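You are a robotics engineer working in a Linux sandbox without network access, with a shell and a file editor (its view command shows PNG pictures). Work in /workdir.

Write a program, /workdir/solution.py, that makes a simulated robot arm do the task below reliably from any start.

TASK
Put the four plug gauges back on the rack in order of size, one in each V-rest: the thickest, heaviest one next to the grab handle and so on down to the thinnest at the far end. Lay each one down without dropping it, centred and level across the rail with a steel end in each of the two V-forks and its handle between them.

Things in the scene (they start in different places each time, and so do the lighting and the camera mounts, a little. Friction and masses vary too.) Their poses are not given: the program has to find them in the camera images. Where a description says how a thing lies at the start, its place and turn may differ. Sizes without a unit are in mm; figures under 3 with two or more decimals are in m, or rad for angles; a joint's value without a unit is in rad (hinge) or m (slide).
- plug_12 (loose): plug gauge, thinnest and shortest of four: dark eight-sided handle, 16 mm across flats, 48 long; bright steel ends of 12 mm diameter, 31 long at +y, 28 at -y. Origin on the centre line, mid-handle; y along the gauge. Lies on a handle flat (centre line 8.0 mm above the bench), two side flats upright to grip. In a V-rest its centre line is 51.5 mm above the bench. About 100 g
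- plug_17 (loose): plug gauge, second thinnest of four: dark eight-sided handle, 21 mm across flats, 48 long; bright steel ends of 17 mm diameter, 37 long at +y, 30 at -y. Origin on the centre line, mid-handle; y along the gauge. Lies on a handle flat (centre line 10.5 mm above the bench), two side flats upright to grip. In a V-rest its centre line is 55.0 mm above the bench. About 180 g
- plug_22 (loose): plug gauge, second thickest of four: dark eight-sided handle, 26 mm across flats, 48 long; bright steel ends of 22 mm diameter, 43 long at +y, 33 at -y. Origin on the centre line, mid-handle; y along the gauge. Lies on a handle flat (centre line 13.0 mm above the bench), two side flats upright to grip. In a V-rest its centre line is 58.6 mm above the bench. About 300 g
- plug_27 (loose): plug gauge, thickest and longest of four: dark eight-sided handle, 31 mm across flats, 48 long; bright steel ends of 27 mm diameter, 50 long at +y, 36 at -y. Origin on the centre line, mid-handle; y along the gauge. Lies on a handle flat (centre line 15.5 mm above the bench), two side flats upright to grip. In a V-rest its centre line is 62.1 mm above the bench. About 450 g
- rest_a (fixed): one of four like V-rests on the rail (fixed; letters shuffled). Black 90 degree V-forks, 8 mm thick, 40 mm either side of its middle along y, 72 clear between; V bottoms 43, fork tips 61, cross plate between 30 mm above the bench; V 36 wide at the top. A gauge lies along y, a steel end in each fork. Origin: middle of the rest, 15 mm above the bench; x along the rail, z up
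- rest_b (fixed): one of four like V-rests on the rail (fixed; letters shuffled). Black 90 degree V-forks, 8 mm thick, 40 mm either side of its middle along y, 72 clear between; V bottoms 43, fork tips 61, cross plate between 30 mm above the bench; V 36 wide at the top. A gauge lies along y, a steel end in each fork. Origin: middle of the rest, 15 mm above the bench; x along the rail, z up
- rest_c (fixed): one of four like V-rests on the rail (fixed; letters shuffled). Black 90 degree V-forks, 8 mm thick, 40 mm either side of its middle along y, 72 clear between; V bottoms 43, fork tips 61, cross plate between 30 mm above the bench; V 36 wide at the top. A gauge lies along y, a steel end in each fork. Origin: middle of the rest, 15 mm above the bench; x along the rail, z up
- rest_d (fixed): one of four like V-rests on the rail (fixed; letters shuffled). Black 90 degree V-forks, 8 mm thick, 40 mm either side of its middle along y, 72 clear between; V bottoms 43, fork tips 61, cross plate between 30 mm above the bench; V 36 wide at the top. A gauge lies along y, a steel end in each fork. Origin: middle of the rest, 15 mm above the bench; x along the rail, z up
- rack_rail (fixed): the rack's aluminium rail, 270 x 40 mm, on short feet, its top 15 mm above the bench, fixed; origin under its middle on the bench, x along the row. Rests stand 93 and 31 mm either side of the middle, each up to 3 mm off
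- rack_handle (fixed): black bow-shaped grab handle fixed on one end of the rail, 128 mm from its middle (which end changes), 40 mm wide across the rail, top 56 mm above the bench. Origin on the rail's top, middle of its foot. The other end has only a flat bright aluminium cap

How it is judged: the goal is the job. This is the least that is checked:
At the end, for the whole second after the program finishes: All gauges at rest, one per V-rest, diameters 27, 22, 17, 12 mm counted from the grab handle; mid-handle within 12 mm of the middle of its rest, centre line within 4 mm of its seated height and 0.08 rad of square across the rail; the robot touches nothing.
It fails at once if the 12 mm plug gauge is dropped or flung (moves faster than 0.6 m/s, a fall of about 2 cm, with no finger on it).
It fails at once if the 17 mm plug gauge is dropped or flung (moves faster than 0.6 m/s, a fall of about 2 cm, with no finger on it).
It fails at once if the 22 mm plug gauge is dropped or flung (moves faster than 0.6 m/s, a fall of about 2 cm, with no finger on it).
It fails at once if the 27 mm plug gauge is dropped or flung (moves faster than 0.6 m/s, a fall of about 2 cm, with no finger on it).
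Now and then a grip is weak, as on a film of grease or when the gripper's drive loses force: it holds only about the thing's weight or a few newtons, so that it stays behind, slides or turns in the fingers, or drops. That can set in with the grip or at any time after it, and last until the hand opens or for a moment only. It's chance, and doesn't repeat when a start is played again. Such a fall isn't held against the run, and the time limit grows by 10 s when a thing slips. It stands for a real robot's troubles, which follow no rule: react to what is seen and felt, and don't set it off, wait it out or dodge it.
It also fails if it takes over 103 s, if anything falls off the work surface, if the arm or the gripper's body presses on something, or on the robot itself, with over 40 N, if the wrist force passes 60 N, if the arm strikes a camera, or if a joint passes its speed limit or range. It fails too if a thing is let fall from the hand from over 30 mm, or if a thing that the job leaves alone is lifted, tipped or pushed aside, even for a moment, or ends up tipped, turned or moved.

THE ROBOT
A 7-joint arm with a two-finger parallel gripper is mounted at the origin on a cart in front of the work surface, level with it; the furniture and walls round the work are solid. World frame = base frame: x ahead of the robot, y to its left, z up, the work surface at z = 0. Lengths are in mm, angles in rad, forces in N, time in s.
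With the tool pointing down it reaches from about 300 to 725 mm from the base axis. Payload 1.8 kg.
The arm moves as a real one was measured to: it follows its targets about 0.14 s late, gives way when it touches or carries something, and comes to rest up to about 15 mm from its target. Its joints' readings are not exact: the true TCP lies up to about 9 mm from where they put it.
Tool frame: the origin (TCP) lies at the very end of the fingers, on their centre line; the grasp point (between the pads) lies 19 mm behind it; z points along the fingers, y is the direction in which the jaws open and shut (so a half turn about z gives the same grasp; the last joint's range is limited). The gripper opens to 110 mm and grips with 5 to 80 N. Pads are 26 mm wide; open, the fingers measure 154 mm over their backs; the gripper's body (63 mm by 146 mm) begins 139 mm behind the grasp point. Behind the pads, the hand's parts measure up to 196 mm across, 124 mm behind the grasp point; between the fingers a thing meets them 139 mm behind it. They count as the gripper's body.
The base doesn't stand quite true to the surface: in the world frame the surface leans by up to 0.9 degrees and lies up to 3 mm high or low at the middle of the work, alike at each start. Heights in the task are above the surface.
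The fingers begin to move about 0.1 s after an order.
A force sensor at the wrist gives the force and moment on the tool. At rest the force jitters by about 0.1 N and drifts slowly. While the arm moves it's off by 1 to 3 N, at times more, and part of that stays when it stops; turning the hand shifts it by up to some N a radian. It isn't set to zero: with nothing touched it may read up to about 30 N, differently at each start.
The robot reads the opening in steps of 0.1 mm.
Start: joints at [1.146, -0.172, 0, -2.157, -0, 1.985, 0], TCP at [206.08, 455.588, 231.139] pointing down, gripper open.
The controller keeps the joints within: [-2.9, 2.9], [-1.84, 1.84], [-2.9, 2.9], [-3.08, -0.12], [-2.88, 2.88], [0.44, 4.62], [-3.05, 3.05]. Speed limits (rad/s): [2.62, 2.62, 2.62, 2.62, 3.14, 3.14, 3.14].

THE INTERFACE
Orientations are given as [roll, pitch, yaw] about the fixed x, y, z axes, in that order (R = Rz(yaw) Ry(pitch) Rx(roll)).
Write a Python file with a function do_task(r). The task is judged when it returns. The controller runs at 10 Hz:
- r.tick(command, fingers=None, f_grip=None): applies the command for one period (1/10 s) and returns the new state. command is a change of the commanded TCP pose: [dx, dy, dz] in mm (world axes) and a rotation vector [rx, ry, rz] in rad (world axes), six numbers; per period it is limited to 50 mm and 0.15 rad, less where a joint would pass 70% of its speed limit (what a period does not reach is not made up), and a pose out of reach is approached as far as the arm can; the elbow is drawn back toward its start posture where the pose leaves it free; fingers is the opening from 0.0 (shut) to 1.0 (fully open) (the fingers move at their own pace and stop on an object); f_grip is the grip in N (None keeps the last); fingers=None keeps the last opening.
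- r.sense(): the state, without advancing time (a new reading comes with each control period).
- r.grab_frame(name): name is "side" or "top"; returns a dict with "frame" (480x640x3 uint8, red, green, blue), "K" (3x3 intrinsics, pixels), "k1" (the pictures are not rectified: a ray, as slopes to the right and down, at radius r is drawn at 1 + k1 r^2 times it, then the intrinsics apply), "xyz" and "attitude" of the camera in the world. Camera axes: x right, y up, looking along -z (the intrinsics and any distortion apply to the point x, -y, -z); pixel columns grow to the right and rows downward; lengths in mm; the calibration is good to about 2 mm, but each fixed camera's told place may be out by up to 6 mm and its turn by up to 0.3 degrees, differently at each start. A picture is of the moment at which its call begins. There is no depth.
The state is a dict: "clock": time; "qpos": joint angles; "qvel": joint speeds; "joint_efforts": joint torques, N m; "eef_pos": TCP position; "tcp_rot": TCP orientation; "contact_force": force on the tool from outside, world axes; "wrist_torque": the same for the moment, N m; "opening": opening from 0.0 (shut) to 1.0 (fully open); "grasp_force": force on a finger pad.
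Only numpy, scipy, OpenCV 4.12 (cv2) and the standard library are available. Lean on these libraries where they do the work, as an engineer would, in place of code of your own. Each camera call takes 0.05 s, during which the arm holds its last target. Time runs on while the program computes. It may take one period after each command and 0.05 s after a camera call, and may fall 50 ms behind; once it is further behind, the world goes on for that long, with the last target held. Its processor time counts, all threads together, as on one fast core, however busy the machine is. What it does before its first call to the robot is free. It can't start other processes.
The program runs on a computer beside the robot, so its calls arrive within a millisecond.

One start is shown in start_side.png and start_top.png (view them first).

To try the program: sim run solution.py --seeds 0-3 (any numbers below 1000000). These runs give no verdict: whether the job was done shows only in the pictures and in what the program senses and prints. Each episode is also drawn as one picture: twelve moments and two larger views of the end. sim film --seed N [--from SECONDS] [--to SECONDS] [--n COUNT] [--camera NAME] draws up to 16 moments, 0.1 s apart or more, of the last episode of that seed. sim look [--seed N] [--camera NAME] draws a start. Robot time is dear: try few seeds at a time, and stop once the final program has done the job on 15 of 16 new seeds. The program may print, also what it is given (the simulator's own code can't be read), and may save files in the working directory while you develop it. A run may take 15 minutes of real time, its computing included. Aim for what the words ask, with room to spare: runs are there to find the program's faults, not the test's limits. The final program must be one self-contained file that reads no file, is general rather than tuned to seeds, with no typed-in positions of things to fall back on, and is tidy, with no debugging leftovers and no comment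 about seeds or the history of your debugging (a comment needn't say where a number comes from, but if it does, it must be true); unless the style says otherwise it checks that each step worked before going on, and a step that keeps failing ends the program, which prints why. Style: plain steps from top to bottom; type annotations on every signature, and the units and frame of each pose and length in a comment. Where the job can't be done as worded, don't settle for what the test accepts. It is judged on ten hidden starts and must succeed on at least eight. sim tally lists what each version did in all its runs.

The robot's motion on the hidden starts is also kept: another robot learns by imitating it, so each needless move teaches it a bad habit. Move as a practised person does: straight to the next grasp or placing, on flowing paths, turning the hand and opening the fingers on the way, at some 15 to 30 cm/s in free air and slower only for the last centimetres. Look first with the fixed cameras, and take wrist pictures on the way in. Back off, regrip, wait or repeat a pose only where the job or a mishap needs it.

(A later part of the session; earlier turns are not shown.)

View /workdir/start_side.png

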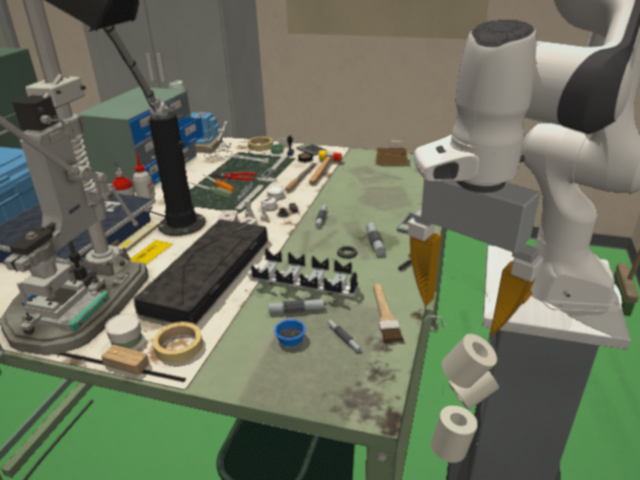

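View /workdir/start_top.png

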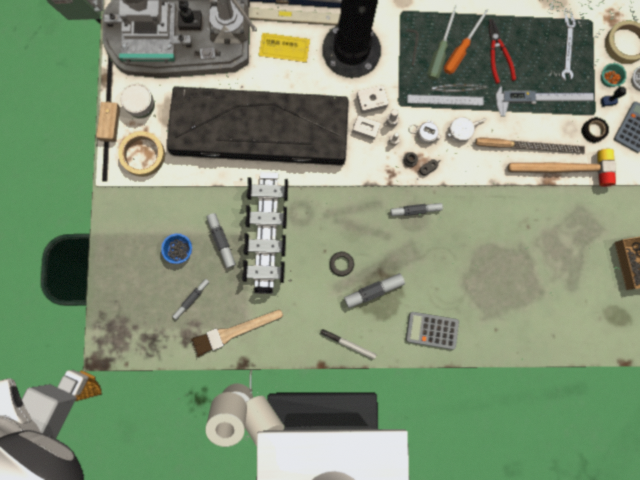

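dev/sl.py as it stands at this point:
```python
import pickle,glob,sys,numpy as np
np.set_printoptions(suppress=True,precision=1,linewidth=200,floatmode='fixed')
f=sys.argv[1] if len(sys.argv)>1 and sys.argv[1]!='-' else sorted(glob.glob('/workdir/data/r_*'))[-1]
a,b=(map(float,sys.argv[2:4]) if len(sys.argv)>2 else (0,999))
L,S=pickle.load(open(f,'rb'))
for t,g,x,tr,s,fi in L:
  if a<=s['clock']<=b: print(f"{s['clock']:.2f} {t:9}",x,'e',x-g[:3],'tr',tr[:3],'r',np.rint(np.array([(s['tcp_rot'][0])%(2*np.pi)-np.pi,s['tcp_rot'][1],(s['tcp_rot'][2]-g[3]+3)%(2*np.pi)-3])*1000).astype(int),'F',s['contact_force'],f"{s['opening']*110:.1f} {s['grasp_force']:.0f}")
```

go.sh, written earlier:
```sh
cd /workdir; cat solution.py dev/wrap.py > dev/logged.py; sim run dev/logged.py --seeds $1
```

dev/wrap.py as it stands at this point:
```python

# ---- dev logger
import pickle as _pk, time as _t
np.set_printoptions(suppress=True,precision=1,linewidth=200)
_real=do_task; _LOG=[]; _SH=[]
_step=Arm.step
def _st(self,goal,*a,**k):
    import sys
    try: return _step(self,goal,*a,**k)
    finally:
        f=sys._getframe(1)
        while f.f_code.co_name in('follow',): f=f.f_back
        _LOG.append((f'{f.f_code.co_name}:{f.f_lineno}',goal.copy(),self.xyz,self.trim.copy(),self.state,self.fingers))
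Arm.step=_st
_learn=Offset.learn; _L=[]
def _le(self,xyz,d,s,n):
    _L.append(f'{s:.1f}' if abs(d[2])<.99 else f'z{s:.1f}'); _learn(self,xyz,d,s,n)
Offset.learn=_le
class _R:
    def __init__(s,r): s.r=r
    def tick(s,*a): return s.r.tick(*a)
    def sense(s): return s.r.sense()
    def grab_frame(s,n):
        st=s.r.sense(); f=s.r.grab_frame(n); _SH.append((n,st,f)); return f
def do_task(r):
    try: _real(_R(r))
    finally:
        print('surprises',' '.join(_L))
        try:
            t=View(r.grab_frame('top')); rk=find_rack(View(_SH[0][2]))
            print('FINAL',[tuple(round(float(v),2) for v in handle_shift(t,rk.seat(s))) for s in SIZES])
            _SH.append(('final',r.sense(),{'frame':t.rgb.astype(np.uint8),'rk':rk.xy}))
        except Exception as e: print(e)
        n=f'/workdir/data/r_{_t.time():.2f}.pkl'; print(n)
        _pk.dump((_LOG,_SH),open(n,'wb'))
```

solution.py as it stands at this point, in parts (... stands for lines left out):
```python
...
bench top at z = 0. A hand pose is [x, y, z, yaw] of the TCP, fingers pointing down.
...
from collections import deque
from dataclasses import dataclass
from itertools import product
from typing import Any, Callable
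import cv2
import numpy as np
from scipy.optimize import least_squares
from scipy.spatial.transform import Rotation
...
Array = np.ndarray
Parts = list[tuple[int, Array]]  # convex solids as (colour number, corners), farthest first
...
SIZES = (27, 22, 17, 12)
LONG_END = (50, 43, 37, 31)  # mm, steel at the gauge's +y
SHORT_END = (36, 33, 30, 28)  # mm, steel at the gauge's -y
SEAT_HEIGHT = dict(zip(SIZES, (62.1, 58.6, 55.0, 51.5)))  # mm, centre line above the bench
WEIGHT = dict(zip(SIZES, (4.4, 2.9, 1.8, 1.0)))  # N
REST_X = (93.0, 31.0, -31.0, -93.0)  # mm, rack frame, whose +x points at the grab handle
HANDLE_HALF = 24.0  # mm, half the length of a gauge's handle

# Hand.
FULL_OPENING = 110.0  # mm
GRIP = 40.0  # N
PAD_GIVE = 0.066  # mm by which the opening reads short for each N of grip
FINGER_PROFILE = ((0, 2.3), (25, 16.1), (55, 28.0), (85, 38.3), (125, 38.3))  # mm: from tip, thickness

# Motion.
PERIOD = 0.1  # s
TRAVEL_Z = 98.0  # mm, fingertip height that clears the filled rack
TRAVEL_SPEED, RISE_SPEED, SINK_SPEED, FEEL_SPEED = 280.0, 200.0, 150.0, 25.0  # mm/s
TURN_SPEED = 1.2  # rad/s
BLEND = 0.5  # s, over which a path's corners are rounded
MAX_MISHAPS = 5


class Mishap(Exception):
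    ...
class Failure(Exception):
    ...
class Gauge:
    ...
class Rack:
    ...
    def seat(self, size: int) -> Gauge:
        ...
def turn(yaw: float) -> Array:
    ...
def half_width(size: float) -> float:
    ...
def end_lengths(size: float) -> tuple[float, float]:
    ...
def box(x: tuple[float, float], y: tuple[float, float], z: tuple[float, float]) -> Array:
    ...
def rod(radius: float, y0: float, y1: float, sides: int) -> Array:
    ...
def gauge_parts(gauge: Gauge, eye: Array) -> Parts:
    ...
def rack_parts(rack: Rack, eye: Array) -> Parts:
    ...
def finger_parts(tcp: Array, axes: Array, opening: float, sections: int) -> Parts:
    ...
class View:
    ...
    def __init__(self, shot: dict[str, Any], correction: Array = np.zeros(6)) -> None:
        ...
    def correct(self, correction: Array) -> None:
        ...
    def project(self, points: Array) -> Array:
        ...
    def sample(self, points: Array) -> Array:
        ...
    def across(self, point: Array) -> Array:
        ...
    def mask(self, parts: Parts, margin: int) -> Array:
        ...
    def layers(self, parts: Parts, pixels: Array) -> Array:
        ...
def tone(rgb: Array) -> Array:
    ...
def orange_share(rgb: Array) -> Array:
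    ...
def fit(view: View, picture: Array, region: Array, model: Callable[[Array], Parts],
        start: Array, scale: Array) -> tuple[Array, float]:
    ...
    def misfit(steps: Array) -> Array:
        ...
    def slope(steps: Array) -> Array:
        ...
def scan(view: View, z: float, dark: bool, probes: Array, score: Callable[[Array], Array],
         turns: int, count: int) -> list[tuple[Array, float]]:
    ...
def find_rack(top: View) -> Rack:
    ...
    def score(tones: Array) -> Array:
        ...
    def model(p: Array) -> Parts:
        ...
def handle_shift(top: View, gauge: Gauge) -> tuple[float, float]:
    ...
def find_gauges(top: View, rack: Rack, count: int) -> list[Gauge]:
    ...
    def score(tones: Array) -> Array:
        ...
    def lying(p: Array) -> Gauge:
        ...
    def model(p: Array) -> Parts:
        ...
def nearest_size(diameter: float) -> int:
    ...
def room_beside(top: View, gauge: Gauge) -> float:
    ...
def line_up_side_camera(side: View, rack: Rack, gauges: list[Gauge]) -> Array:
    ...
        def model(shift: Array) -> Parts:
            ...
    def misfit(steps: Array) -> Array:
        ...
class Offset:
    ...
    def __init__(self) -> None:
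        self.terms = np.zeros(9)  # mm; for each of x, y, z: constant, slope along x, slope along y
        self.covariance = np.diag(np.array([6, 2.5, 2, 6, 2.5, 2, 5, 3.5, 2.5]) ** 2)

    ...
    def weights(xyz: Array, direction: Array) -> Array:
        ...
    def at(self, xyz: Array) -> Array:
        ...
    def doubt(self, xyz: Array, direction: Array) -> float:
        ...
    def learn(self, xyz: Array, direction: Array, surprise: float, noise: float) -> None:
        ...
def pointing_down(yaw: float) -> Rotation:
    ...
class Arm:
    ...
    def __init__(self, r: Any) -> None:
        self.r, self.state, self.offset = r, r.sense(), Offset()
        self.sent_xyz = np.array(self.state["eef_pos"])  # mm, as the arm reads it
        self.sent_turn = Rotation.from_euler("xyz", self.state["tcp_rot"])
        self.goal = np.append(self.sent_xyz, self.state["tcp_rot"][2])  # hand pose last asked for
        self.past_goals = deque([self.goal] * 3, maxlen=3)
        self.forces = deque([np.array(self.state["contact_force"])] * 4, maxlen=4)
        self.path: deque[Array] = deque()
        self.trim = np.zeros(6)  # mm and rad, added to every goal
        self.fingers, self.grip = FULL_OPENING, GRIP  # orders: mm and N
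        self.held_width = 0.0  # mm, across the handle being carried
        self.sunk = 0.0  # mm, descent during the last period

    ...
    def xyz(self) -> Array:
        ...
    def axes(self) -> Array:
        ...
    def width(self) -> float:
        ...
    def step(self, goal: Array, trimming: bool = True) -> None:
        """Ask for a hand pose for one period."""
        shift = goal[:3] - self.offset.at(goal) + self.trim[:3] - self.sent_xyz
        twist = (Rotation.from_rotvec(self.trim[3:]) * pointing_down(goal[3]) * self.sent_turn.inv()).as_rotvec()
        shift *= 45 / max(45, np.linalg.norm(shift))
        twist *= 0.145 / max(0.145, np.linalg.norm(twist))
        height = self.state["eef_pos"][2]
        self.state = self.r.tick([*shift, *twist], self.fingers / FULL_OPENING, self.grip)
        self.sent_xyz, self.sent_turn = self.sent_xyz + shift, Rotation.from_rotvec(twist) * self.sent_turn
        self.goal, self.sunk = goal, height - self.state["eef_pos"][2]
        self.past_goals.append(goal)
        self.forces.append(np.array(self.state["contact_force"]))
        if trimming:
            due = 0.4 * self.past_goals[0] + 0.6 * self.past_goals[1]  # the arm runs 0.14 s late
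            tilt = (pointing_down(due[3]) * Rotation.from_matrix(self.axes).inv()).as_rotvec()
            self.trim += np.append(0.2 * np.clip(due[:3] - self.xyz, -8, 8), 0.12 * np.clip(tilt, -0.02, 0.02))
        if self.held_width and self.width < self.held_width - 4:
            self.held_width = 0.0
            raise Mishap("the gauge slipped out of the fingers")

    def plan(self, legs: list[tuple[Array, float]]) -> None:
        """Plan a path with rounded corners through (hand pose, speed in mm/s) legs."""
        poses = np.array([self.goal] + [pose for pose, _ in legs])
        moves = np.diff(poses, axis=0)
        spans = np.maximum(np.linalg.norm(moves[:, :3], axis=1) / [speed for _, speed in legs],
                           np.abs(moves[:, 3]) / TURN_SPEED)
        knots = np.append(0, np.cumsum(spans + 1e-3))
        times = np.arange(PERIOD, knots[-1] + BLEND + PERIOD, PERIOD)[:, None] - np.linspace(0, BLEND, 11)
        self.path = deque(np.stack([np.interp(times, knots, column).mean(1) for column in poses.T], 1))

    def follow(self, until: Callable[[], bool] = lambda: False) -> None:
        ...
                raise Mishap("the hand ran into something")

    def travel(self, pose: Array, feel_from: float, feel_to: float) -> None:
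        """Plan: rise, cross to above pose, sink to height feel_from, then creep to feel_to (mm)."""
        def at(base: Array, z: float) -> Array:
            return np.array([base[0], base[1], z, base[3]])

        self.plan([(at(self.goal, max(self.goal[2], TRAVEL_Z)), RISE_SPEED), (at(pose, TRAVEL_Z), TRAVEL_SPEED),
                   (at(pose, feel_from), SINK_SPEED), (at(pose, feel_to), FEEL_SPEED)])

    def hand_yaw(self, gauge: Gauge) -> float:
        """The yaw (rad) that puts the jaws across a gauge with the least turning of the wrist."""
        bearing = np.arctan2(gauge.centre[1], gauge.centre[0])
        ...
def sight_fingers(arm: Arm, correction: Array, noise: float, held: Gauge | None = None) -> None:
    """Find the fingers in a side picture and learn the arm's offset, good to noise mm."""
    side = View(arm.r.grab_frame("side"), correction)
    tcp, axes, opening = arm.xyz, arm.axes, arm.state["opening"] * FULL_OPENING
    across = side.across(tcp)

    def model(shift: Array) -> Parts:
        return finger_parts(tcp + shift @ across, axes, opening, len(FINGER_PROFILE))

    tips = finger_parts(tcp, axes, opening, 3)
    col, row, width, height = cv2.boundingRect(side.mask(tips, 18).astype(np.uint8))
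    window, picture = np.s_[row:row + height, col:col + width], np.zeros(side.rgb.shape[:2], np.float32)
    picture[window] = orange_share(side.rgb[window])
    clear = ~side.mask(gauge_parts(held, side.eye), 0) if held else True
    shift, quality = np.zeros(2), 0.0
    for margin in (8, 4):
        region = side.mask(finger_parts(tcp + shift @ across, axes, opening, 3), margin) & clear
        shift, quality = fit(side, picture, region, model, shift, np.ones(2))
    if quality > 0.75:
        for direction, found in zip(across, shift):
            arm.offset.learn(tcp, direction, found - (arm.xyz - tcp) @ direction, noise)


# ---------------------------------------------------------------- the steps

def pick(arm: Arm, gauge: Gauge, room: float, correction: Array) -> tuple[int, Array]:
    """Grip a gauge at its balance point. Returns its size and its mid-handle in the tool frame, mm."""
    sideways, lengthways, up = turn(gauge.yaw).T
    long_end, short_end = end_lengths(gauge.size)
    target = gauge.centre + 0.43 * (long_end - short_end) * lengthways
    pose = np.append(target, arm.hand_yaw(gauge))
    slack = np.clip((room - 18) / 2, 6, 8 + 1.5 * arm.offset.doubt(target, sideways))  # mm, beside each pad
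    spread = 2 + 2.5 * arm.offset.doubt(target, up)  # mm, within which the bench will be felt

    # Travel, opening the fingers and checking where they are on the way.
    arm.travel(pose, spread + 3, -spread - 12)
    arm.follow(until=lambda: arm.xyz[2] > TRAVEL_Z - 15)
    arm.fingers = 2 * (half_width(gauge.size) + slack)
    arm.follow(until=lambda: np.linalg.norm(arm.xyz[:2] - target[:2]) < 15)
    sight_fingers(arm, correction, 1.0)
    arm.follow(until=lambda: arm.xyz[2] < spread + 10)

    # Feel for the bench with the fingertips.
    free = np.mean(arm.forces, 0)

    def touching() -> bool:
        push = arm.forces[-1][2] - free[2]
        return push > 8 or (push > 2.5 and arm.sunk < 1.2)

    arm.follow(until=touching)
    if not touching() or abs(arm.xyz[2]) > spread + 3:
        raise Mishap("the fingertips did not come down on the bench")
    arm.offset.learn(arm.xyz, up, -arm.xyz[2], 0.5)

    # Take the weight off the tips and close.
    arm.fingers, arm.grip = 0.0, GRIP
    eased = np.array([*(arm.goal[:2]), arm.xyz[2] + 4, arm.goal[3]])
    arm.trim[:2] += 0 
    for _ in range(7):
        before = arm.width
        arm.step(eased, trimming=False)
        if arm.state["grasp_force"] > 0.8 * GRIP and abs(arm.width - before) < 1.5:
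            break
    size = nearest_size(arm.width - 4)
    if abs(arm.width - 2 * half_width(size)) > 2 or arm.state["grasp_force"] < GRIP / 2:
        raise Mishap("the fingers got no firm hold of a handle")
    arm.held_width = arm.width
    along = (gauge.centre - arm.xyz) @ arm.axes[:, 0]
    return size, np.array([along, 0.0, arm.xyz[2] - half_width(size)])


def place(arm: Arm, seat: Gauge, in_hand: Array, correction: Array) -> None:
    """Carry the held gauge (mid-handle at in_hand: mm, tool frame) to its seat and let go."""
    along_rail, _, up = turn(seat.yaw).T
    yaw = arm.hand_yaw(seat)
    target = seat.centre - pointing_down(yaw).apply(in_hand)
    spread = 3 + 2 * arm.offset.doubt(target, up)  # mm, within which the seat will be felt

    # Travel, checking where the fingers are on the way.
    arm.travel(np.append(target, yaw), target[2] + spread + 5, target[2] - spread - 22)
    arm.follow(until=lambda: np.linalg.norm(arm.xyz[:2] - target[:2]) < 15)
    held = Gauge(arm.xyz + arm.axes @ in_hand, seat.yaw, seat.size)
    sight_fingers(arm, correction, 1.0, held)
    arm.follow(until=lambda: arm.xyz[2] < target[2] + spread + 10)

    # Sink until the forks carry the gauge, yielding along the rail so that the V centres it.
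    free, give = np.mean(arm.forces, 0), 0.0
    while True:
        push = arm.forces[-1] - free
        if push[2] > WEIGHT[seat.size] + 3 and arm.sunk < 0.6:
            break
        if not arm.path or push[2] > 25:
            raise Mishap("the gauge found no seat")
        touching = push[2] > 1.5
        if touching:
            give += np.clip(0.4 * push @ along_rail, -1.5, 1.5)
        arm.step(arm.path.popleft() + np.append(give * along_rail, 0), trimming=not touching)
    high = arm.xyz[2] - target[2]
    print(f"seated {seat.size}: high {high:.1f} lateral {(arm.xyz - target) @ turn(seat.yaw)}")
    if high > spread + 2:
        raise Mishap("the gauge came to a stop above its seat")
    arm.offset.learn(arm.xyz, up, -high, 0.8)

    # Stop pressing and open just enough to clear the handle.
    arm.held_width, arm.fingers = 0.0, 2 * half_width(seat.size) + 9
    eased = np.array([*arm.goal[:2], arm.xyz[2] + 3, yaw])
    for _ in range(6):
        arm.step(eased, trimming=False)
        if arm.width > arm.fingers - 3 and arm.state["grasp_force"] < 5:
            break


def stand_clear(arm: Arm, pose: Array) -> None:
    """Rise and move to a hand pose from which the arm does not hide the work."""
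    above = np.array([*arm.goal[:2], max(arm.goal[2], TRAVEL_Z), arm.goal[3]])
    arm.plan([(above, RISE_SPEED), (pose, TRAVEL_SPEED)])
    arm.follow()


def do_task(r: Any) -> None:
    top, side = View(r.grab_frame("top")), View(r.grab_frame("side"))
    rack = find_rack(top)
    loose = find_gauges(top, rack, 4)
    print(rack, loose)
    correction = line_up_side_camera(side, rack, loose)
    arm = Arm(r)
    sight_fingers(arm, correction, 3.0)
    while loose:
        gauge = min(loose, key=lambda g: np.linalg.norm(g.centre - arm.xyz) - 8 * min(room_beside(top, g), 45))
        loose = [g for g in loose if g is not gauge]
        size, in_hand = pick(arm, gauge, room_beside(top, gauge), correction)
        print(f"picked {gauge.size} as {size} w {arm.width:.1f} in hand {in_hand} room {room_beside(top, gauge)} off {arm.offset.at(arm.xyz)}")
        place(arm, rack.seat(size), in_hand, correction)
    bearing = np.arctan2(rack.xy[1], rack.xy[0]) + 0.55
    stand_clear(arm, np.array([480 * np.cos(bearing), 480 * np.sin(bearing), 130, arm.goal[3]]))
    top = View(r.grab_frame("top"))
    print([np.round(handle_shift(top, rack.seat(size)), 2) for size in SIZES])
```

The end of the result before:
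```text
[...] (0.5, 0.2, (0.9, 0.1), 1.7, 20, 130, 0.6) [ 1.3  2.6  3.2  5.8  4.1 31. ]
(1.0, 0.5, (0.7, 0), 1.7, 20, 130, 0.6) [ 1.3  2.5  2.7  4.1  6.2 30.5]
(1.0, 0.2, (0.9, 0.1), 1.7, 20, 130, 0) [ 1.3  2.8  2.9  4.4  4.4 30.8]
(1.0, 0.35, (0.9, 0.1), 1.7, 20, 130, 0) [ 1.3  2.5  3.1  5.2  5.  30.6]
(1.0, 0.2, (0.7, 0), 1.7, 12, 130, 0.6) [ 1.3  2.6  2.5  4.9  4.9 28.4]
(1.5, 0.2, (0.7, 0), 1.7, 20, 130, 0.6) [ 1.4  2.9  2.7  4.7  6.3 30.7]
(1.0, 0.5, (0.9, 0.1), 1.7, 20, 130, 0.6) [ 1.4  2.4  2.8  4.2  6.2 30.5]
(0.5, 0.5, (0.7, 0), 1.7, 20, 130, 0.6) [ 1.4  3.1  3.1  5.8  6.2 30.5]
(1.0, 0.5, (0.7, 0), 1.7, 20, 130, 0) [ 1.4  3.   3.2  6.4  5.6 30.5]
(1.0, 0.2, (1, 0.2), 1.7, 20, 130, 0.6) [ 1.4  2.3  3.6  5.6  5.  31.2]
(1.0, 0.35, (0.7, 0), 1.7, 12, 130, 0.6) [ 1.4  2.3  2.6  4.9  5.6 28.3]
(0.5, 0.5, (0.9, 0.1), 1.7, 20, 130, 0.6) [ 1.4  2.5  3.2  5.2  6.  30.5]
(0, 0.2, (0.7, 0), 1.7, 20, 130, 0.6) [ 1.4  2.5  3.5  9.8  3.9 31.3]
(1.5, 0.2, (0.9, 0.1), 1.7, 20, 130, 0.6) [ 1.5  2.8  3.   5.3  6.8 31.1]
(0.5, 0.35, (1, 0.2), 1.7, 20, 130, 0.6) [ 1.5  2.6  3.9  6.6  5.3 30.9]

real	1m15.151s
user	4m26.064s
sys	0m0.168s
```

```bash
cd /workdir; python3 - <<'E'
s=open('solution.py').read()
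def rep(a,b):
    global s
    assert s.count(a)==1,a
    s=s.replace(a,b)
rep("PAD_GIVE = 0.066 ","PAD_GIVE = 0.085 ")
rep("GRIP = 40.0  # N","GRIP, LIGHT_GRIP = 40.0, 10.0  # N")
rep("TRAVEL_Z = 98.0","TRAVEL_Z = 106.0")
rep("TRAVEL_SPEED, RISE_SPEED, SINK_SPEED, FEEL_SPEED = 280.0, 200.0, 150.0, 25.0  # mm/s","TRAVEL_SPEED, LIFT_SPEED, FEEL_SPEED = 270.0, 140.0, 28.0  # mm/s")
rep("[6, 2.5, 2, 6, 2.5, 2, 5, 3.5, 2.5]","[6, 3.5, 3.5, 6, 3.5, 3.5, 5, 3.5, 2.5]")
rep("""        self.trim = np.zeros(6)  # mm and rad, added to every goal
""","""        self.trim, self.integral = np.zeros(6), np.zeros(6)  # mm and rad, added to every goal
""")
a=s.index("        if trimming:\n"); b=s.index("        if self.held_width and")
s=s[:a]+"""        if trimming:
            due = 0.7 * self.past_goals[0] + 0.3 * self.past_goals[1]  # the arm runs late
            tilt = (pointing_down(due[3]) * Rotation.from_matrix(self.axes).inv()).as_rotvec()
            error = np.append(np.clip(due[:3] - self.xyz, -8, 8), 0.6 * np.clip(tilt, -0.02, 0.02))
            crossing = np.linalg.norm((goal - self.past_goals[0])[:2]) > 12
            self.integral = 0.7 * self.integral if crossing else self.integral + 0.22 * error
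            self.trim = self.integral + 0.8 * error
"""+s[b:]
rep("""    def plan(self""","""    def ease_off(self) -> None:
        \"\"\"Stop pressing down: make the place where the hand now is its goal.\"\"\"
        here = np.append(self.xyz, self.goal[3])
        self.trim[:3] = np.append(0.5 * (self.trim + np.append(self.goal - here, [0, 0]))[:2], 2.0)
        self.integral, self.goal = self.trim.copy(), here
        self.past_goals.extend([here] * 3)

    def plan(self""")
rep("""(at(self.goal, max(self.goal[2], TRAVEL_Z)), RISE_SPEED)""","""(at(self.goal, max(self.goal[2], TRAVEL_Z)), LIFT_SPEED)""")
rep("feel_from), SINK_SPEED)","feel_from), LIFT_SPEED)")
rep("""    clear = ~side.mask(gauge_parts(held, side.eye), 0) if held else True
""","""    mounts = [(1, box((-20, 20), (-opening / 2 - 42, opening / 2 + 42), (-250, -95)) @ axes.T + tcp)]
    clear = ~side.mask(mounts + (gauge_parts(held, side.eye) if held else []), 1)
""")
s=s[:s.index("# ---------------------------------------------------------------- the steps")]+'''# ---------------------------------------------------------------- the steps

def reach(arm: Arm, gauge: Gauge, room: float, correction: Array) -> None:
    """Bring the open fingers down round a gauge's balance point; room is the free mm beside it."""
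    sideways, lengthways, up = turn(gauge.yaw).T
    long_end, short_end = end_lengths(gauge.size)
    target = gauge.centre + 0.43 * (long_end - short_end) * lengthways - half_width(gauge.size) * up
    on_bench = target[2] < 1
    slack = np.clip((room - 18) / 2, 6, 8 + 1.5 * arm.offset.doubt(target, sideways))  # mm, beside each pad
    spread = 2 + 2.5 * arm.offset.doubt(target, up)  # mm, within which the bench will be felt

    # Travel, opening the fingers and checking where they are on the way.
    arm.travel(np.append(target, arm.hand_yaw(gauge)), target[2] + max(spread + 3, 14),
               -spread - 12 if on_bench else target[2])
    arm.follow(until=lambda: arm.xyz[2] > TRAVEL_Z - 20)
    arm.fingers = 2 * (half_width(gauge.size) + slack)
    arm.follow(until=lambda: np.linalg.norm(arm.xyz[:2] - target[:2]) < 10)
    sight_fingers(arm, correction, 0.7)
    arm.follow(until=lambda: arm.xyz[2] < target[2] + spread + 10)

    # Feel for the bench with the fingertips.
    free = np.mean(arm.forces, 0)

    def touching() -> bool:
        push = arm.forces[-1][2] - free[2]
        return push > 8 or (push > 2.5 and arm.sunk < 1.2)

    arm.follow(until=touching)
    if on_bench:
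        if not touching() or abs(arm.xyz[2]) > spread + 3:
            raise Mishap("the fingertips did not come down on the bench")
        arm.offset.learn(arm.xyz, up, -arm.xyz[2], 0.4)
    arm.ease_off()


def move_fingers(arm: Arm, opening: float) -> None:
    """Open or close to opening (mm) on the spot, and wait until the fingers have stopped."""
    arm.fingers = opening
    for period in range(8):
        before = arm.width
        arm.step(arm.goal, trimming=False)
        if period > 0 and (abs(arm.width - opening) < 3 or abs(arm.width - before) < 1.5):
            break


def grip(arm: Arm, gauge: Gauge) -> tuple[int, Array]:
    """Close on the handle. Returns the gauge's size and its mid-handle in the tool frame, mm."""
    opening, arm.grip = arm.fingers, GRIP
    move_fingers(arm, 0.0)
    size = int(gauge.size) if abs(arm.width - 2 * half_width(gauge.size)) < 3 else nearest_size(arm.width - 4)
    if abs(arm.width - 2 * half_width(size)) > 3 or arm.state["grasp_force"] < GRIP / 2:
        move_fingers(arm, opening)
        raise Mishap("the fingers got no firm hold of a handle")
    arm.held_width = arm.width
    height = gauge.centre[2] - half_width(gauge.size) + half_width(size)
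    return size, np.array([(gauge.centre - arm.xyz) @ arm.axes[:, 0], 0.0, arm.xyz[2] - height])


def place(arm: Arm, seat: Gauge, in_hand: Array, correction: Array) -> None:
    """Carry the held gauge (mid-handle at in_hand: mm, tool frame) to its seat and let go."""
    along_rail, _, up = turn(seat.yaw).T
    yaw = arm.hand_yaw(seat)
    target = seat.centre - pointing_down(yaw).apply(in_hand)
    spread = 3 + 2 * arm.offset.doubt(target, up)  # mm, within which the seat will be felt

    # Travel, checking where the fingers are on the way.
    arm.travel(np.append(target, yaw), target[2] + 18, target[2] - spread - 22)
    arm.follow(until=lambda: np.linalg.norm(arm.xyz[:2] - target[:2]) < 8)
    sight_fingers(arm, correction, 0.7, Gauge(arm.xyz + arm.axes @ in_hand, seat.yaw, seat.size))
    arm.follow(until=lambda: arm.xyz[2] < target[2] + 16)

    # Sink until the forks carry the gauge, yielding along the rail so that the V centres it.
    free, give = np.mean(arm.forces, 0), 0.0
    while True:
        push = arm.forces[-1] - free
        if push[2] > WEIGHT[seat.size] + 3 and arm.sunk < 0.6:
            break
        if not arm.path or push[2] > 25:
            raise Mishap("the gauge found no seat")
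        touching = push[2] > 1.5
        if touching:
            give += np.clip(0.4 * push @ along_rail, -1.5, 1.5)
        arm.step(arm.path.popleft() + np.append(give * along_rail, 0), trimming=not touching)
    error = arm.xyz - target
    print(f"seated {seat.size}: {error @ turn(seat.yaw)}")
    if error[2] > spread + 2:
        raise Mishap("the gauge came to a stop above its seat")
    arm.offset.learn(arm.xyz, up, -error[2], 0.6)
    arm.offset.learn(arm.xyz, along_rail, -error @ along_rail, 2.0)
    let_go(arm)


def let_go(arm: Arm) -> None:
    """Stop pressing and open just enough to clear the handle."""
    opening, arm.held_width = arm.held_width + 10, 0.0
    arm.ease_off()
    move_fingers(arm, opening)


def put_back(arm: Arm, pose: Array) -> None:
    """Lay the held gauge on the bench, at the hand pose where it was gripped."""
    arm.travel(pose, 30, -15)
    arm.follow(until=lambda: np.linalg.norm(arm.xyz[:2] - pose[:2]) < 8)
    free = np.mean(arm.forces, 0)
    arm.follow(until=lambda: arm.forces[-1][2] - free[2] > 10)
    let_go(arm)


def stand_clear(arm: Arm, pose: Array) -> None:
    """Rise and move to a hand pose from which the arm does not hide the work."""
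    above = np.array([*arm.goal[:2], max(arm.goal[2], TRAVEL_Z), arm.goal[3]])
    arm.plan([(above, LIFT_SPEED), (pose, TRAVEL_SPEED)])
    arm.follow()


def is_seated(top: View, seat: Gauge) -> bool:
    """Whether a gauge lies in this seat, well centred."""
    shift, contrast = handle_shift(top, seat)
    return contrast > 0.25 and abs(shift) <= 8


def still_to_do(top: View, rack: Rack, carried: set[int]) -> list[Gauge]:
    """The gauges that are not in their seats; carried holds the sizes picked up so far."""
    gauges, missing = [], 0
    for size in SIZES:
        seat = rack.seat(size)
        if size in carried and is_seated(top, seat):
            continue
        missing += 1
        shift, contrast = handle_shift(top, seat)
        if contrast > 0.25:
            gauges.append(Gauge(seat.centre + shift * turn(seat.yaw)[:, 1], seat.yaw, size))
    gauges += find_gauges(top, rack, missing - len(gauges))
    if missing and not gauges:
        raise Failure("a gauge is missing from the rack and is not to be seen on the bench")
    return gauges


def rack_gauges(r: Any) -> None:
    # Look with both cameras.
    top, side = View(r.grab_frame("top")), View(r.grab_frame("side"))
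    rack = find_rack(top)
    to_do = find_gauges(top, rack, len(SIZES))
    correction = line_up_side_camera(side, rack, to_do)
    arm = Arm(r)
    home = arm.goal.copy()
    sight_fingers(arm, correction, 2.5)
    arm.ease_off()

    carried: set[int] = set()
    for _ in range(MAX_MISHAPS + 1):
        gripped_at = home
        try:
            # Rack the gauges, near ones with room round them first.
            while to_do:
                rooms = [room_beside(top, gauge) for gauge in to_do]
                best = np.argmin([np.linalg.norm(gauge.centre - arm.xyz) - 8 * min(room, 45)
                                  for gauge, room in zip(to_do, rooms)])
                gauge = to_do.pop(best)
                reach(arm, gauge, rooms[best], correction)
                size, in_hand = grip(arm, gauge)
                print(f"picked {gauge.size} as {size} w {arm.width:.1f} in hand {in_hand} err {(arm.xyz-gauge.centre)@turn(gauge.yaw)} off {arm.offset.at(arm.xyz)}")
                gripped_at = arm.goal
                carried.add(size)
                place(arm, rack.seat(size), in_hand, correction)

            # Swing aside and check the rack from above.
            bearing = np.arctan2(rack.xy[1], rack.xy[0]) + 0.55
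            stand_clear(arm, np.array([500 * np.cos(bearing), 500 * np.sin(bearing), 130, arm.goal[3]]))
            top = View(r.grab_frame("top"))
            if all(is_seated(top, rack.seat(size)) for size in SIZES):
                return
            print("Mishap: not every gauge lies well in its rest")
        except Mishap as mishap:
            print(f"Mishap at {arm.state['clock']:.1f} s: {mishap}")
            arm.ease_off()
            if arm.held_width:
                put_back(arm, gripped_at)

        # Get out of the camera's way and see how things lie now.
        stand_clear(arm, np.append(home[:3], arm.goal[3]))
        top = View(r.grab_frame("top"))
        to_do = still_to_do(top, rack, carried)
        if not to_do:
            return
    raise Failure("too many mishaps")


def do_task(r: Any) -> None:
    try:
        rack_gauges(r)
        print("All four gauges are in their rests.")
    except (Failure, Mishap) as reason:
        print(f"Stopped: {reason}.")
'''
s=s.replace("\n\n\n\n","\n\n\n")
open('solution.py','w').write(s)
E
sed -i 's/self.trim.copy(),self.state/np.r_[self.trim,self.sent_xyz,self.sent_turn.as_rotvec()],self.state/' dev/wrap.py
bash dev/go.sh 0-3; python3 dev/sl.py - 0 9.5
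```

```text
seed 0: ran (39.64 s, 0.59 s of it while the program computed)
  peaks (forces smoothed over 0.04 s; joint_speed as a share of its limit): {'wrist_N': 9.52, 'joint_speed': 0.5}
  printed:
    picked 27.0 as 27 w 32.0 in hand [ -8.1   0.  -15. ] err [  2.2   8.1 -15. ] off [ 4.9 -5.8 -6.1]
    Mishap at 4.3 s: the gauge slipped out of the fingers
    picked 27.0 as 27 w 31.0 in hand [ -8.1   0.  -14.9] err [ -0.9   8.2 -14.9] off [ 4.5 -5.2 -5.7]
    seated 27: [-0.9  0.2 -0.4]
    picked 12.0 as 12 w 15.0 in hand [-0.8  0.  -6.5] err [ 3.   0.8 -6.5] off [ 2.1 -5.  -5.5]
    seated 12: [-2.   1.7  2. ]
    picked 22.0 as 22 w 25.8 in hand [  5.4   0.  -11.4] err [ -3.    5.5 -11.4] off [-1.1 -5.9 -5.7]
    seated 22: [-2.5 -0.4 -1.1]
    picked 17.0 as 17 w 20.4 in hand [ 3.6  0.  -7.1] err [-2.8  3.6 -7.1] off [-3.5 -3.1 -5.6]
    seated 17: [-2.2 -0.7 -1.8]
    All four gauges are in their rests.
    surprises -5.3 -1.2 1.9 0.1 z-4.8 0.3 -0.3 z0.8 3.5 -2.3 z0.4 0.9 -0.2 1.8 z-0.9 -1.4 3.3 z-2.0 2.0 -0.8 0.4 z-0.5 -0.0 -1.0 z1.1 2.5 -2.5 -0.9 z-3.2 0.7 -2.4 z1.8 2.2
    FINAL [(-0.5, 0.57), (2.0, 0.58), (1.0, 0.58), (0.5, 0.6)]
    /workdir/data/r_1799215868.53.pkl
seed 1: ran (33.88 s, 0.53 s of it while the program computed)
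  peaks (forces smoothed over 0.04 s; joint_speed as a share of its limit): {'wrist_N': 11.49, 'joint_speed': 0.49}
  printed:
    picked 17.0 as 17 w 21.8 in hand [-0.3  0.  -9.8] err [ 2.3  0.3 -9.8] off [-3.8 -1.5 -6.5]
    seated 17: [ 0.9 -0.2  0.3]
    picked 22.0 as 22 w 26.9 in hand [ -5.1   0.  -12.4] err [  3.2   5.1 -12.4] off [-4.6 -1.1 -5.9]
    seated 22: [ 0.9 -0.7  2.9]
    picked 12.0 as 12 w 15.0 in hand [-2.2  0.  -7. ] err [ 3.   2.3 -7. ] off [-7.1  1.1 -7.3]
    seated 12: [ 1.  -0.1 -0.8]
    picked 27.0 as 27 w 31.0 in hand [ -5.2   0.  -14.5] err [  3.9   5.1 -14.5] off [-7.1  1.5 -6.4]
    seated 27: [ 0.3 -0.5 -2.3]
    All four gauges are in their rests.
    surprises 1.2 -3.1 4.0 -2.9 z-2.0 3.2 -2.0 z-0.3 -0.9 0.4 0.3 z0.7 0.0 -3.2 z-2.9 -0.9 -1.4 -0.0 z0.8 1.2 0.3 z0.8 -1.0 0.2 -2.3 z-1.5 -1.0 -0.0 z2.3 -0.3
    FINAL [(-1.0, 0.48), (-1.0, 0.5), (2.5, 0.53), (-1.5, 0.5)]
    /workdir/data/r_1799215833.42.pkl
seed 2: ran (31.92 s, 0.47 s of it while the program computed)
  peaks (forces smoothed over 0.04 s; joint_speed as a share of its limit): {'wrist_N': 15.69, 'joint_speed': 0.43}
  printed:
    picked 17.0 as 17 w 21.8 in hand [  8.2   0.  -10.3] err [ -3.9   8.2 -10.3] off [ 3.7 -7.6 -6.2]
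    seated 17: [-2.4  0.7  2.2]
    picked 12.0 as 12 w 16.6 in hand [-1.2  0.  -7.2] err [-2.5 -1.1 -7.2] off [-0.4 -1.3 -6. ]
    seated 12: [-3.4 -2.7  0.9]
    picked 22.0 as 22 w 26.9 in hand [  6.6   0.  -11.9] err [ -2.3   6.6 -11.9] off [ 0.1 -3.7 -8.1]
    seated 22: [-3.7 -0.8 -1. ]
    picked 27.0 as 27 w 32.0 in hand [  6.9   0.  -14.7] err [ -4.    6.9 -14.7] off [ 4.8 -7.7 -6.8]
    seated 27: [-3.8 -0.4 -0.9]
    All four gauges are in their rests.
    surprises -5.0 -0.6 1.9 -0.1 z-5.4 1.4 -0.3 z-2.2 2.4 0.2 -3.3 z3.4 -2.0 -1.0 z-0.9 3.4 -0.6 0.5 z-2.0 -0.2 0.3 z1.0 3.7 -1.3 -1.5 z-0.7 0.8 1.2 z0.9 3.8
    FINAL [(0.5, 0.52), (1.0, 0.57), (0.0, 0.56), (-3.0, 0.57)]
    /workdir/data/r_1799215848.68.pkl
seed 3: ran (33.57 s, 0.52 s of it while the program computed)
  peaks (forces smoothed over 0.04 s; joint_speed as a share of its limit): {'wrist_N': 13.54, 'joint_speed': 0.4}
  printed:
    picked 22.0 as 22 w 26.9 in hand [ -2.    0.  -12.3] err [  4.9   2.  -12.3] off [ -2.2 -10.8  -4.6]
    seated 22: [-0.2 -1.2  2.4]
    picked 27.0 as 27 w 32.0 in hand [  9.5   0.  -14.7] err [ -2.    9.5 -14.7] off [ -2.5 -13.9  -8.4]
    seated 27: [1.9 1.1 0.6]
    picked 17.0 as 17 w 21.8 in hand [ -2.7   0.  -10.1] err [ -1.8   2.8 -10.1] off [ -3.3 -11.7  -6.8]
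    seated 17: [2. 1. 0.]
    picked 12.0 as 12 w 16.6 in hand [-2.2  0.  -6.9] err [ 3.  -2.2 -6.9] off [ -0.6 -12.3  -5.9]
    seated 12: [ 3.1 -0.7 -1.3]
    All four gauges are in their rests.
    surprises -1.2 4.4 5.2 -0.6 z-4.4 0.1 -0.8 z-2.4 0.2 -0.1 1.7 z-2.2 -1.1 2.0 z-0.6 -1.9 0.8 -0.8 z0.9 -0.0 0.8 z-0.0 -2.0 -0.8 -0.6 z-1.3 0.4 1.2 z1.3 -3.1
    FINAL [(1.0, 0.68), (-1.0, 0.57), (0.5, 0.59), (2.5, 0.57)]
    /workdir/data/r_1799215836.20.pkl
seed 0 drawn, picture: /workdir/pics/film_18_0.png
seed 1 drawn, picture: /workdir/pics/film_18_1.png
seed 2 drawn, picture: /workdir/pics/film_18_2.png
seed 3 drawn, picture: /workdir/pics/film_18_3.png
4 run
0.57 reach:564 [211.5 456.5 230.2] e [-3.2 -0.2  1.5] tr [-2.5 -0.5  2.0] r [ 0  0 11] F [ 2.2  4.8 -8.0] 110.0 0
0.68 reach:564 [212.2 456.2 230.1] e [-10.2  -0.9   5.1] tr [-2.2 -0.1  1.6] r [ 0  0 35] F [ 1.3  5.0 -7.1] 84.2 0
0.78 reach:564 [215.4 455.1 229.0] e [-19.2  -2.6   9.7] tr [-0.3  1.1  0.2] r [ 2  1 60] F [ 0.4  4.8 -6.4] 60.6 0
0.88 reach:564 [223.6 454.7 225.2] e [-27.5  -3.8  13.8] tr [ 0.8  1.8 -0.6] r [ 3 -1 83] F [ 1.0  4.4 -7.6] 57.4 0
0.97 reach:564 [237.8 454.5 217.4] e [-34.3  -4.9  16.0] tr [0.6 2.6 0.2] r [  5  -5 105] F [-0.3  3.9 -7.7] 57.0 0
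1.07 reach:564 [257.2 454.1 206.9] e [-39.2  -6.5  17.0] tr [-0.4  3.6  1.7] r [  5  -5 123] F [ 1.6  6.0 -7.1] 57.0 0
1.18 reach:564 [280.5 454.2 195.4] e [-40.2  -7.6  17.1] tr [-1.3  4.4  2.3] r [  4  -4 132] F [ 2.5  3.3 -7.5] 57.0 0
1.27 reach:564 [305.5 455.0 184.1] e [-39.6  -8.0  17.3] tr [-1.7  4.7  2.1] r [  1  -2 135] F [ 1.7  4.4 -7.8] 57.0 0
1.38 reach:564 [330.7 456.2 172.9] e [-38.8  -8.0  17.7] tr [-2.3  4.8  1.7] r [ -4  -3 137] F [ 2.6  6.5 -9.0] 57.0 0
1.48 reach:564 [355.3 457.2 161.5] e [-38.5  -8.1  17.8] tr [-2.4  4.9  1.6] r [ -9  -3 138] F [ 3.1  4.9 -7.0] 57.0 0
1.57 reach:564 [378.6 458.3 149.8] e [-39.0  -8.2  17.8] tr [-1.6  4.9  1.6] r [ -9  -3 137] F [ 2.0  4.9 -7.8] 57.0 0
1.68 reach:564 [401.5 459.2 138.2] e [-36.1  -8.2  18.1] tr [-0.5  5.2  1.7] r [ -8  -2 125] F [ 2.9  3.4 -7.6] 57.0 0
1.77 reach:564 [423.2 459.9 126.2] e [-29.8  -8.3  18.6] tr [0.2 5.5 1.8] r [ -8  -2 107] F [ 2.9  5.7 -8.2] 57.0 0
1.88 reach:564 [442.0 460.8 113.7] e [-22.2  -7.9  19.0] tr [0.1 5.5 2.1] r [-9 -2 85] F [ 4.3  3.8 -7.2] 57.0 0
1.98 reach:564 [456.3 462.1 100.5] e [-14.5  -6.9  19.0] tr [0.1 5.0 2.6] r [-10  -2  63] F [ 3.8  3.1 -7.4] 57.0 0
2.08 reach:564 [465.9 463.4  86.6] e [-7.3 -5.8 19.0] tr [0.3 5.5 4.2] r [-11  -2  40] F [ 4.0  4.1 -7.8] 57.0 0
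2.23 reach:566 [470.7 462.3  67.0] e [-2.4 -6.8 13.3] tr [0.9 8.1 9.1] r [-15  -1  19] F [ 2.8  3.7 -7.7] 57.0 0
2.33 reach:566 [471.7 464.1  57.7] e [-1.5 -5.1 16.7] tr [1.7 7.8 8.6] r [-14  -1  14] F [ 3.4  4.7 -7.5] 57.0 0
2.42 reach:566 [471.8 466.7  49.9] e [-1.4 -2.5 19.5] tr [1.9 6.3 3.9] r [-12  -2  12] F [ 3.1  4.4 -8.0] 57.0 0
2.52 reach:566 [472.2 468.5  41.7] e [-0.9 -0.6 19.9] tr [ 1.8  5.0 -0.0] r [-9 -3 10] F [ 2.0  3.9 -7.2] 57.0 0
2.62 reach:566 [473.5 469.0  31.7] e [ 0.4 -0.1 16.5] tr [ 0.6  4.6 -0.9] r [-8 -3  9] F [ 3.4  3.8 -7.4] 57.0 0
2.73 reach:566 [474.9 468.4  20.7] e [ 1.7 -0.7 10.0] tr [-0.8  5.2  1.3] r [-8 -2  7] F [ 3.8  4.8 -9.2] 57.0 0
2.83 reach:575 [475.2 467.8  11.3] e [ 2.1 -1.3  3.5] tr [-1.6  6.0  4.6] r [-8  0  6] F [ 3.1  4.4 -8.3] 57.0 0
2.92 reach:575 [474.6 468.2   6.2] e [ 1.5 -0.9  1.2] tr [-1.4  5.9  6.3] r [-8  2  6] F [ 4.0  3.8 -8.6] 57.0 0
3.02 reach:575 [474.1 469.4   5.6] e [1.0 0.2 3.4] tr [-1.3  4.9  4.8] r [-5  1  5] F [ 3.2  3.3 -6.1] 57.0 0
3.12 reach:575 [474.0 470.6   5.6] e [0.9 1.5 6.2] tr [-1.3  3.6  2.2] r [-3  0  4] F [ 3.4  4.1 -7.7] 57.0 0
3.23 reach:575 [473.8 471.4   5.4] e [0.7 2.3 8.8] tr [-1.3  2.4 -0.7] r [0 0 4] F [ 3.2  3.4 -6.4] 57.0 0
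3.33 reach:575 [473.9 471.4   4.8] e [ 0.7  2.2 11.0] tr [-1.5  2.0 -3.9] r [2 0 3] F [ 1.9  2.8 -1.0] 57.0 3
3.42 move_fingers:588 [475.8 466.6   0.1] e [-0.0  0.0  0.0] tr [-2.1  2.3  2.0] r [3 1 2] F [ 1.9  2.6 -1.1] 57.0 3
3.52 move_fingers:588 [475.8 467.2   0.5] e [-0.0  0.6  0.4] tr [-2.1  2.3  2.0] r [5 1 0] F [ 2.0  7.8 -7.4] 31.2 7
3.62 move_fingers:588 [475.6 467.5   0.5] e [-0.2  1.0  0.4] tr [-2.1  2.3  2.0] r [6 1 0] F [ 3.2  3.4 -5.0] 28.5 41
3.73 place:615 [475.6 467.5   0.4] e [-0.2  1.0 -1.5] tr [-1.9  1.3  1.6] r [ 6  1 -1] F [ 3.2  3.7 -5.3] 27.8 36
3.83 place:615 [475.6 467.6   0.5] e [-0.2  1.0 -5.9] tr [-1.9  1.1  2.0] r [ 7  2 -2] F [ 3.5  3.7 -6.8] 28.1 32
3.92 place:615 [475.7 467.6   0.7] e [ -0.1   1.1 -12.7] tr [-1.9  0.8  4.6] r [ 8  2 -3] F [ 3.5  3.8 -9.8] 28.1 32
4.03 place:615 [475.6 467.7   1.5] e [ -0.2   1.1 -21.4] tr [-1.8  0.4  9.7] r [ 8  2 -3] F [  3.4   4.2 -11.3] 28.1 32
4.12 place:615 [475.1 467.6   6.4] e [ -0.8   1.0 -28.6] tr [-1.2  0.3 12.2] r [ 6  3 -3] F [  3.4   2.6 -12.4] 27.9 32
4.22 place:615 [474.6 467.5  18.2] e [ -1.3   1.0 -30.8] tr [-0.5  0.1 14.0] r [ 4  6 -2] F [  3.4   2.4 -11.3] 26.3 32
4.33 place:615 [476.7 469.1  39.6] e [  0.9   2.6 -23.4] tr [-2.4 -1.7  7.2] r [ 6  1 -1] F [ 2.7  4.3 -7.3] 4.8 0
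4.42 stand_clear:660 [478.0 471.3  60.5] e [ 1.3  2.2 19.0] tr [-3.0 -4.4 -6.2] r [14 -6 -2] F [ 1.8  3.6 -4.3] 0.6 0
4.53 stand_clear:660 [478.0 471.8  63.1] e [ 1.3  2.7 17.2] tr [-3.3 -5.3 -7.9] r [16 -7 -2] F [ 4.1  5.4 -5.8] 0.5 0
4.62 stand_clear:660 [474.4 467.7  53.6] e [-2.3 -1.4  0.7] tr [ 0.1 -1.8 -9.7] r [ 6  3 -1] F [ 3.9  3.2 -8.0] 0.5 0
4.72 stand_clear:660 [471.9 465.0  45.5] e [ -4.8  -4.1 -17.0] tr [ 3.2  1.3 -0.7] r [-3 12 -1] F [ 3.3  3.9 -8.9] 0.5 0
4.83 stand_clear:660 [472.1 465.5  44.9] e [ -4.1  -3.6 -29.5] tr [4.0 1.7 5.4] r [-3 11  0] F [  2.5   3.4 -10.0] 0.5 0
4.92 stand_clear:660 [475.7 469.6  53.5] e [  4.0   0.8 -34.4] tr [ 1.2 -1.7  7.2] r [2 3 0] F [ 3.8  4.2 -8.7] 0.5 0
5.03 stand_clear:660 [476.7 472.8  70.0] e [ 13.9   4.4 -31.0] tr [-1.2 -3.9  7.0] r [ 5 -2 -1] F [ 4.8  4.3 -8.8] 0.5 0
5.12 stand_clear:660 [472.1 473.8  89.6] e [ 22.6   6.0 -23.9] tr [-2.2 -4.7  2.2] r [ 7 -2 -1] F [ 1.7  3.8 -8.8] 0.5 0
5.22 stand_clear:660 [462.8 474.6 108.4] e [ 31.1   7.7 -17.1] tr [-3.0 -5.5 -2.7] r [11  0  0] F [ 5.6  2.7 -6.8] 0.5 0
5.33 stand_clear:660 [448.3 475.0 122.0] e [ 38.8   9.2 -15.1] tr [-3.2 -6.3 -3.7] r [14  1  1] F [ 4.1  4.0 -7.8] 0.5 0
5.42 stand_clear:660 [428.0 474.6 130.2] e [ 42.9  10.1 -18.2] tr [-2.2 -6.6 -0.8] r [13  3  2] F [ 3.6  4.5 -8.2] 0.5 0
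5.53 stand_clear:660 [402.8 474.2 137.1] e [ 42.2  10.9 -22.6] tr [-0.4 -6.6  2.8] r [10  8  4] F [ 3.2  3.6 -6.9] 0.5 0
5.62 stand_clear:660 [376.0 473.7 147.1] e [ 39.8  11.6 -23.9] tr [ 1.4 -6.5  3.8] r [ 7 12  6] F [ 2.2  4.6 -8.2] 0.5 0
5.72 stand_clear:660 [350.1 473.0 161.1] e [ 38.4  12.1 -21.3] tr [ 2.5 -6.5  1.7] r [ 7 14  7] F [ 4.2  2.8 -6.7] 0.5 0
5.83 stand_clear:660 [325.8 471.5 176.3] e [ 38.6  11.9 -17.4] tr [ 2.4 -6.5 -1.5] r [ 8 12  7] F [ 3.8  2.8 -6.7] 0.5 0
5.92 stand_clear:660 [302.3 469.2 189.6] e [ 39.0  10.7 -15.2] tr [ 1.7 -6.4 -3.0] r [ 8 10  7] F [ 4.5  4.0 -4.8] 0.5 0
6.03 stand_clear:660 [278.7 466.4 199.6] e [ 35.7   9.0 -14.5] tr [ 1.1 -5.7 -2.1] r [6 9 8] F [ 3.2  4.5 -5.8] 0.5 0
6.12 stand_clear:660 [256.5 463.8 207.3] e [ 29.3   7.2 -14.1] tr [ 0.5 -4.6  0.2] r [2 8 9] F [ 2.3  4.6 -7.3] 0.5 0
6.22 stand_clear:660 [238.0 461.7 214.4] e [ 22.1   5.6 -12.3] tr [ 0.2 -3.6  1.6] r [-1  5 11] F [ 1.3  2.6 -7.2] 0.5 0
6.33 stand_clear:660 [224.6 460.2 221.3] e [15.6  4.5 -8.5] tr [-0.6 -3.0  1.4] r [-3  2 12] F [ 1.2  3.2 -6.1] 0.5 0
6.42 stand_clear:660 [216.6 459.3 227.1] e [10.0  3.8 -3.9] tr [-2.8 -3.5  0.6] r [-3 -1 12] F [ 1.5  3.9 -8.0] 0.5 0
6.71 reach:564 [212.4 457.6 229.8] e [2.6 1.8 0.3] tr [-4.8 -2.7  0.6] r [-3 -3 11] F [ 3.4  4.2 -7.4] 0.5 0
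6.81 reach:564 [212.5 456.1 228.3] e [-5.1 -0.0  2.5] tr [-6.5 -1.7  2.5] r [-5 -1 10] F [ 2.9  3.8 -7.7] 26.3 0
6.91 reach:564 [214.6 454.0 226.8] e [-15.2  -2.7   6.7] tr [-3.7  0.6  1.7] r [-6  2  4] F [ 1.8  4.5 -7.1] 47.3 0
7.01 reach:564 [220.6 453.3 225.3] e [-25.7  -4.2  12.9] tr [-0.8  1.8 -0.6] r [-2  1 -7] F [ 1.8  3.7 -6.4] 50.0 0
7.11 reach:564 [232.1 454.3 220.2] e [-35.2  -4.3  17.8] tr [ 1.2  1.7 -1.7] r [  6  -1 -11] F [ 1.5  4.9 -5.8] 50.3 0
7.21 reach:564 [249.5 454.7 210.0] e [-42.2  -5.0  19.1] tr [ 1.9  2.2 -0.4] r [ 11   0 -10] F [ 1.4  4.3 -6.4] 50.3 0
7.31 reach:564 [272.6 454.6 197.1] e [-43.6  -6.4  17.6] tr [1.2 3.3 1.6] r [11  2 -9] F [ 2.9  4.5 -7.3] 50.3 0
7.41 reach:564 [298.4 455.0 184.1] e [-42.1  -7.1  16.0] tr [0.2 3.9 2.9] r [  8   4 -10] F [ 2.3  5.3 -7.2] 50.3 0
7.51 reach:564 [324.2 456.6 172.3] e [-40.6  -6.7  15.7] tr [-0.9  3.6  3.1] r [  6   5 -11] F [ 2.7  4.4 -8.3] 50.3 0
7.61 reach:564 [349.0 458.5 161.5] e [-40.3  -6.0  16.4] tr [-1.1  3.1  2.5] r [  4   3 -10] F [ 3.0  4.2 -8.8] 50.3 0
7.71 reach:564 [372.7 459.7 151.0] e [-40.8  -6.0  17.4] tr [-0.5  3.1  1.7] r [ 1  0 -8] F [ 2.6  5.6 -7.7] 50.3 0
7.81 reach:564 [396.3 459.9 140.2] e [-37.9  -6.8  18.3] tr [0.1 3.9 1.3] r [-3 -2 -7] F [ 4.0  5.2 -8.1] 50.3 0
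7.91 reach:564 [419.1 459.6 128.5] e [-31.4  -8.0  18.9] tr [0.5 5.1 1.3] r [-8 -5 -6] F [ 2.9  6.2 -5.9] 50.3 0
8.01 reach:564 [439.1 459.5 115.7] e [-23.2  -8.6  18.9] tr [-0.1  5.9  1.9] r [-12  -6  -6] F [ 3.2  2.9 -7.9] 50.3 0
8.11 reach:564 [454.4 460.7 102.1] e [-15.3  -7.7  18.6] tr [-0.3  5.6  2.9] r [-14  -5  -6] F [ 3.7  3.7 -6.6] 50.3 0
8.21 reach:564 [464.6 462.5  88.2] e [-8.0 -6.1 18.3] tr [-0.1  5.8  4.7] r [-14  -5  -6] F [ 2.4  5.1 -6.8] 50.3 0
8.31 reach:564 [470.1 464.0  74.4] e [-2.5 -4.6 18.5] tr [0.4 5.9 6.2] r [-15  -4  -6] F [ 3.7  3.6 -7.8] 50.3 0
8.46 reach:566 [471.7 465.4  57.1] e [-1.0 -3.2 14.6] tr [ 1.0  5.5 10.3] r [-16  -3  -5] F [ 2.6  4.1 -7.7] 50.3 0
8.56 reach:566 [472.1 466.8  49.0] e [-0.5 -1.8 18.0] tr [0.8 4.8 6.8] r [-15  -3  -4] F [ 3.1  3.6 -7.8] 50.3 0
8.66 reach:566 [473.2 467.9  42.0] e [ 0.5 -0.7 20.4] tr [-0.1  4.0  1.5] r [-12  -4  -3] F [ 3.1  2.6 -8.2] 50.3 0
8.76 reach:566 [474.6 468.8  33.7] e [ 2.0  0.2 19.4] tr [-1.7  3.3 -1.7] r [-10  -5  -2] F [ 4.7  4.7 -6.8] 50.3 0
8.86 reach:566 [475.4 468.8  22.8] e [ 2.7  0.2 13.9] tr [-3.0  3.2 -0.8] r [-9 -5 -2] F [ 2.6  4.1 -8.8] 50.3 0
8.96 reach:566 [474.8 468.1  11.6] e [ 2.1 -0.5  6.0] tr [-2.9  3.9  3.0] r [-9 -3 -2] F [ 2.9  3.0 -8.3] 50.3 0
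9.06 reach:575 [473.5 467.6   3.8] e [ 0.8 -1.0  1.0] tr [-2.1  4.5  6.4] r [-10   0  -2] F [ 2.3  3.5 -8.4] 50.3 0
9.16 reach:575 [472.7 468.1   1.3] e [ 0.1 -0.5  1.3] tr [-1.5  4.2  6.6] r [-9  1 -1] F [ 3.3  4.2 -8.2] 50.3 0
9.26 reach:575 [473.0 469.1   1.5] e [0.4 0.5 4.3] tr [-1.8  3.4  4.3] r [-7 -1 -1] F [ 3.0  4.0 -7.5] 50.3 0
9.36 reach:575 [473.6 469.5   1.6] e [1.0 0.9 7.2] tr [-2.5  2.8  1.4] r [-5 -2 -1] F [ 3.3  4.4 -7.5] 50.3 0
9.46 reach:575 [474.0 469.3   0.8] e [1.4 0.7 9.2] tr [-3.1  2.9 -1.1] r [-4 -2 -2] F [ 3.2  3.9 -6.8] 50.3 0
```

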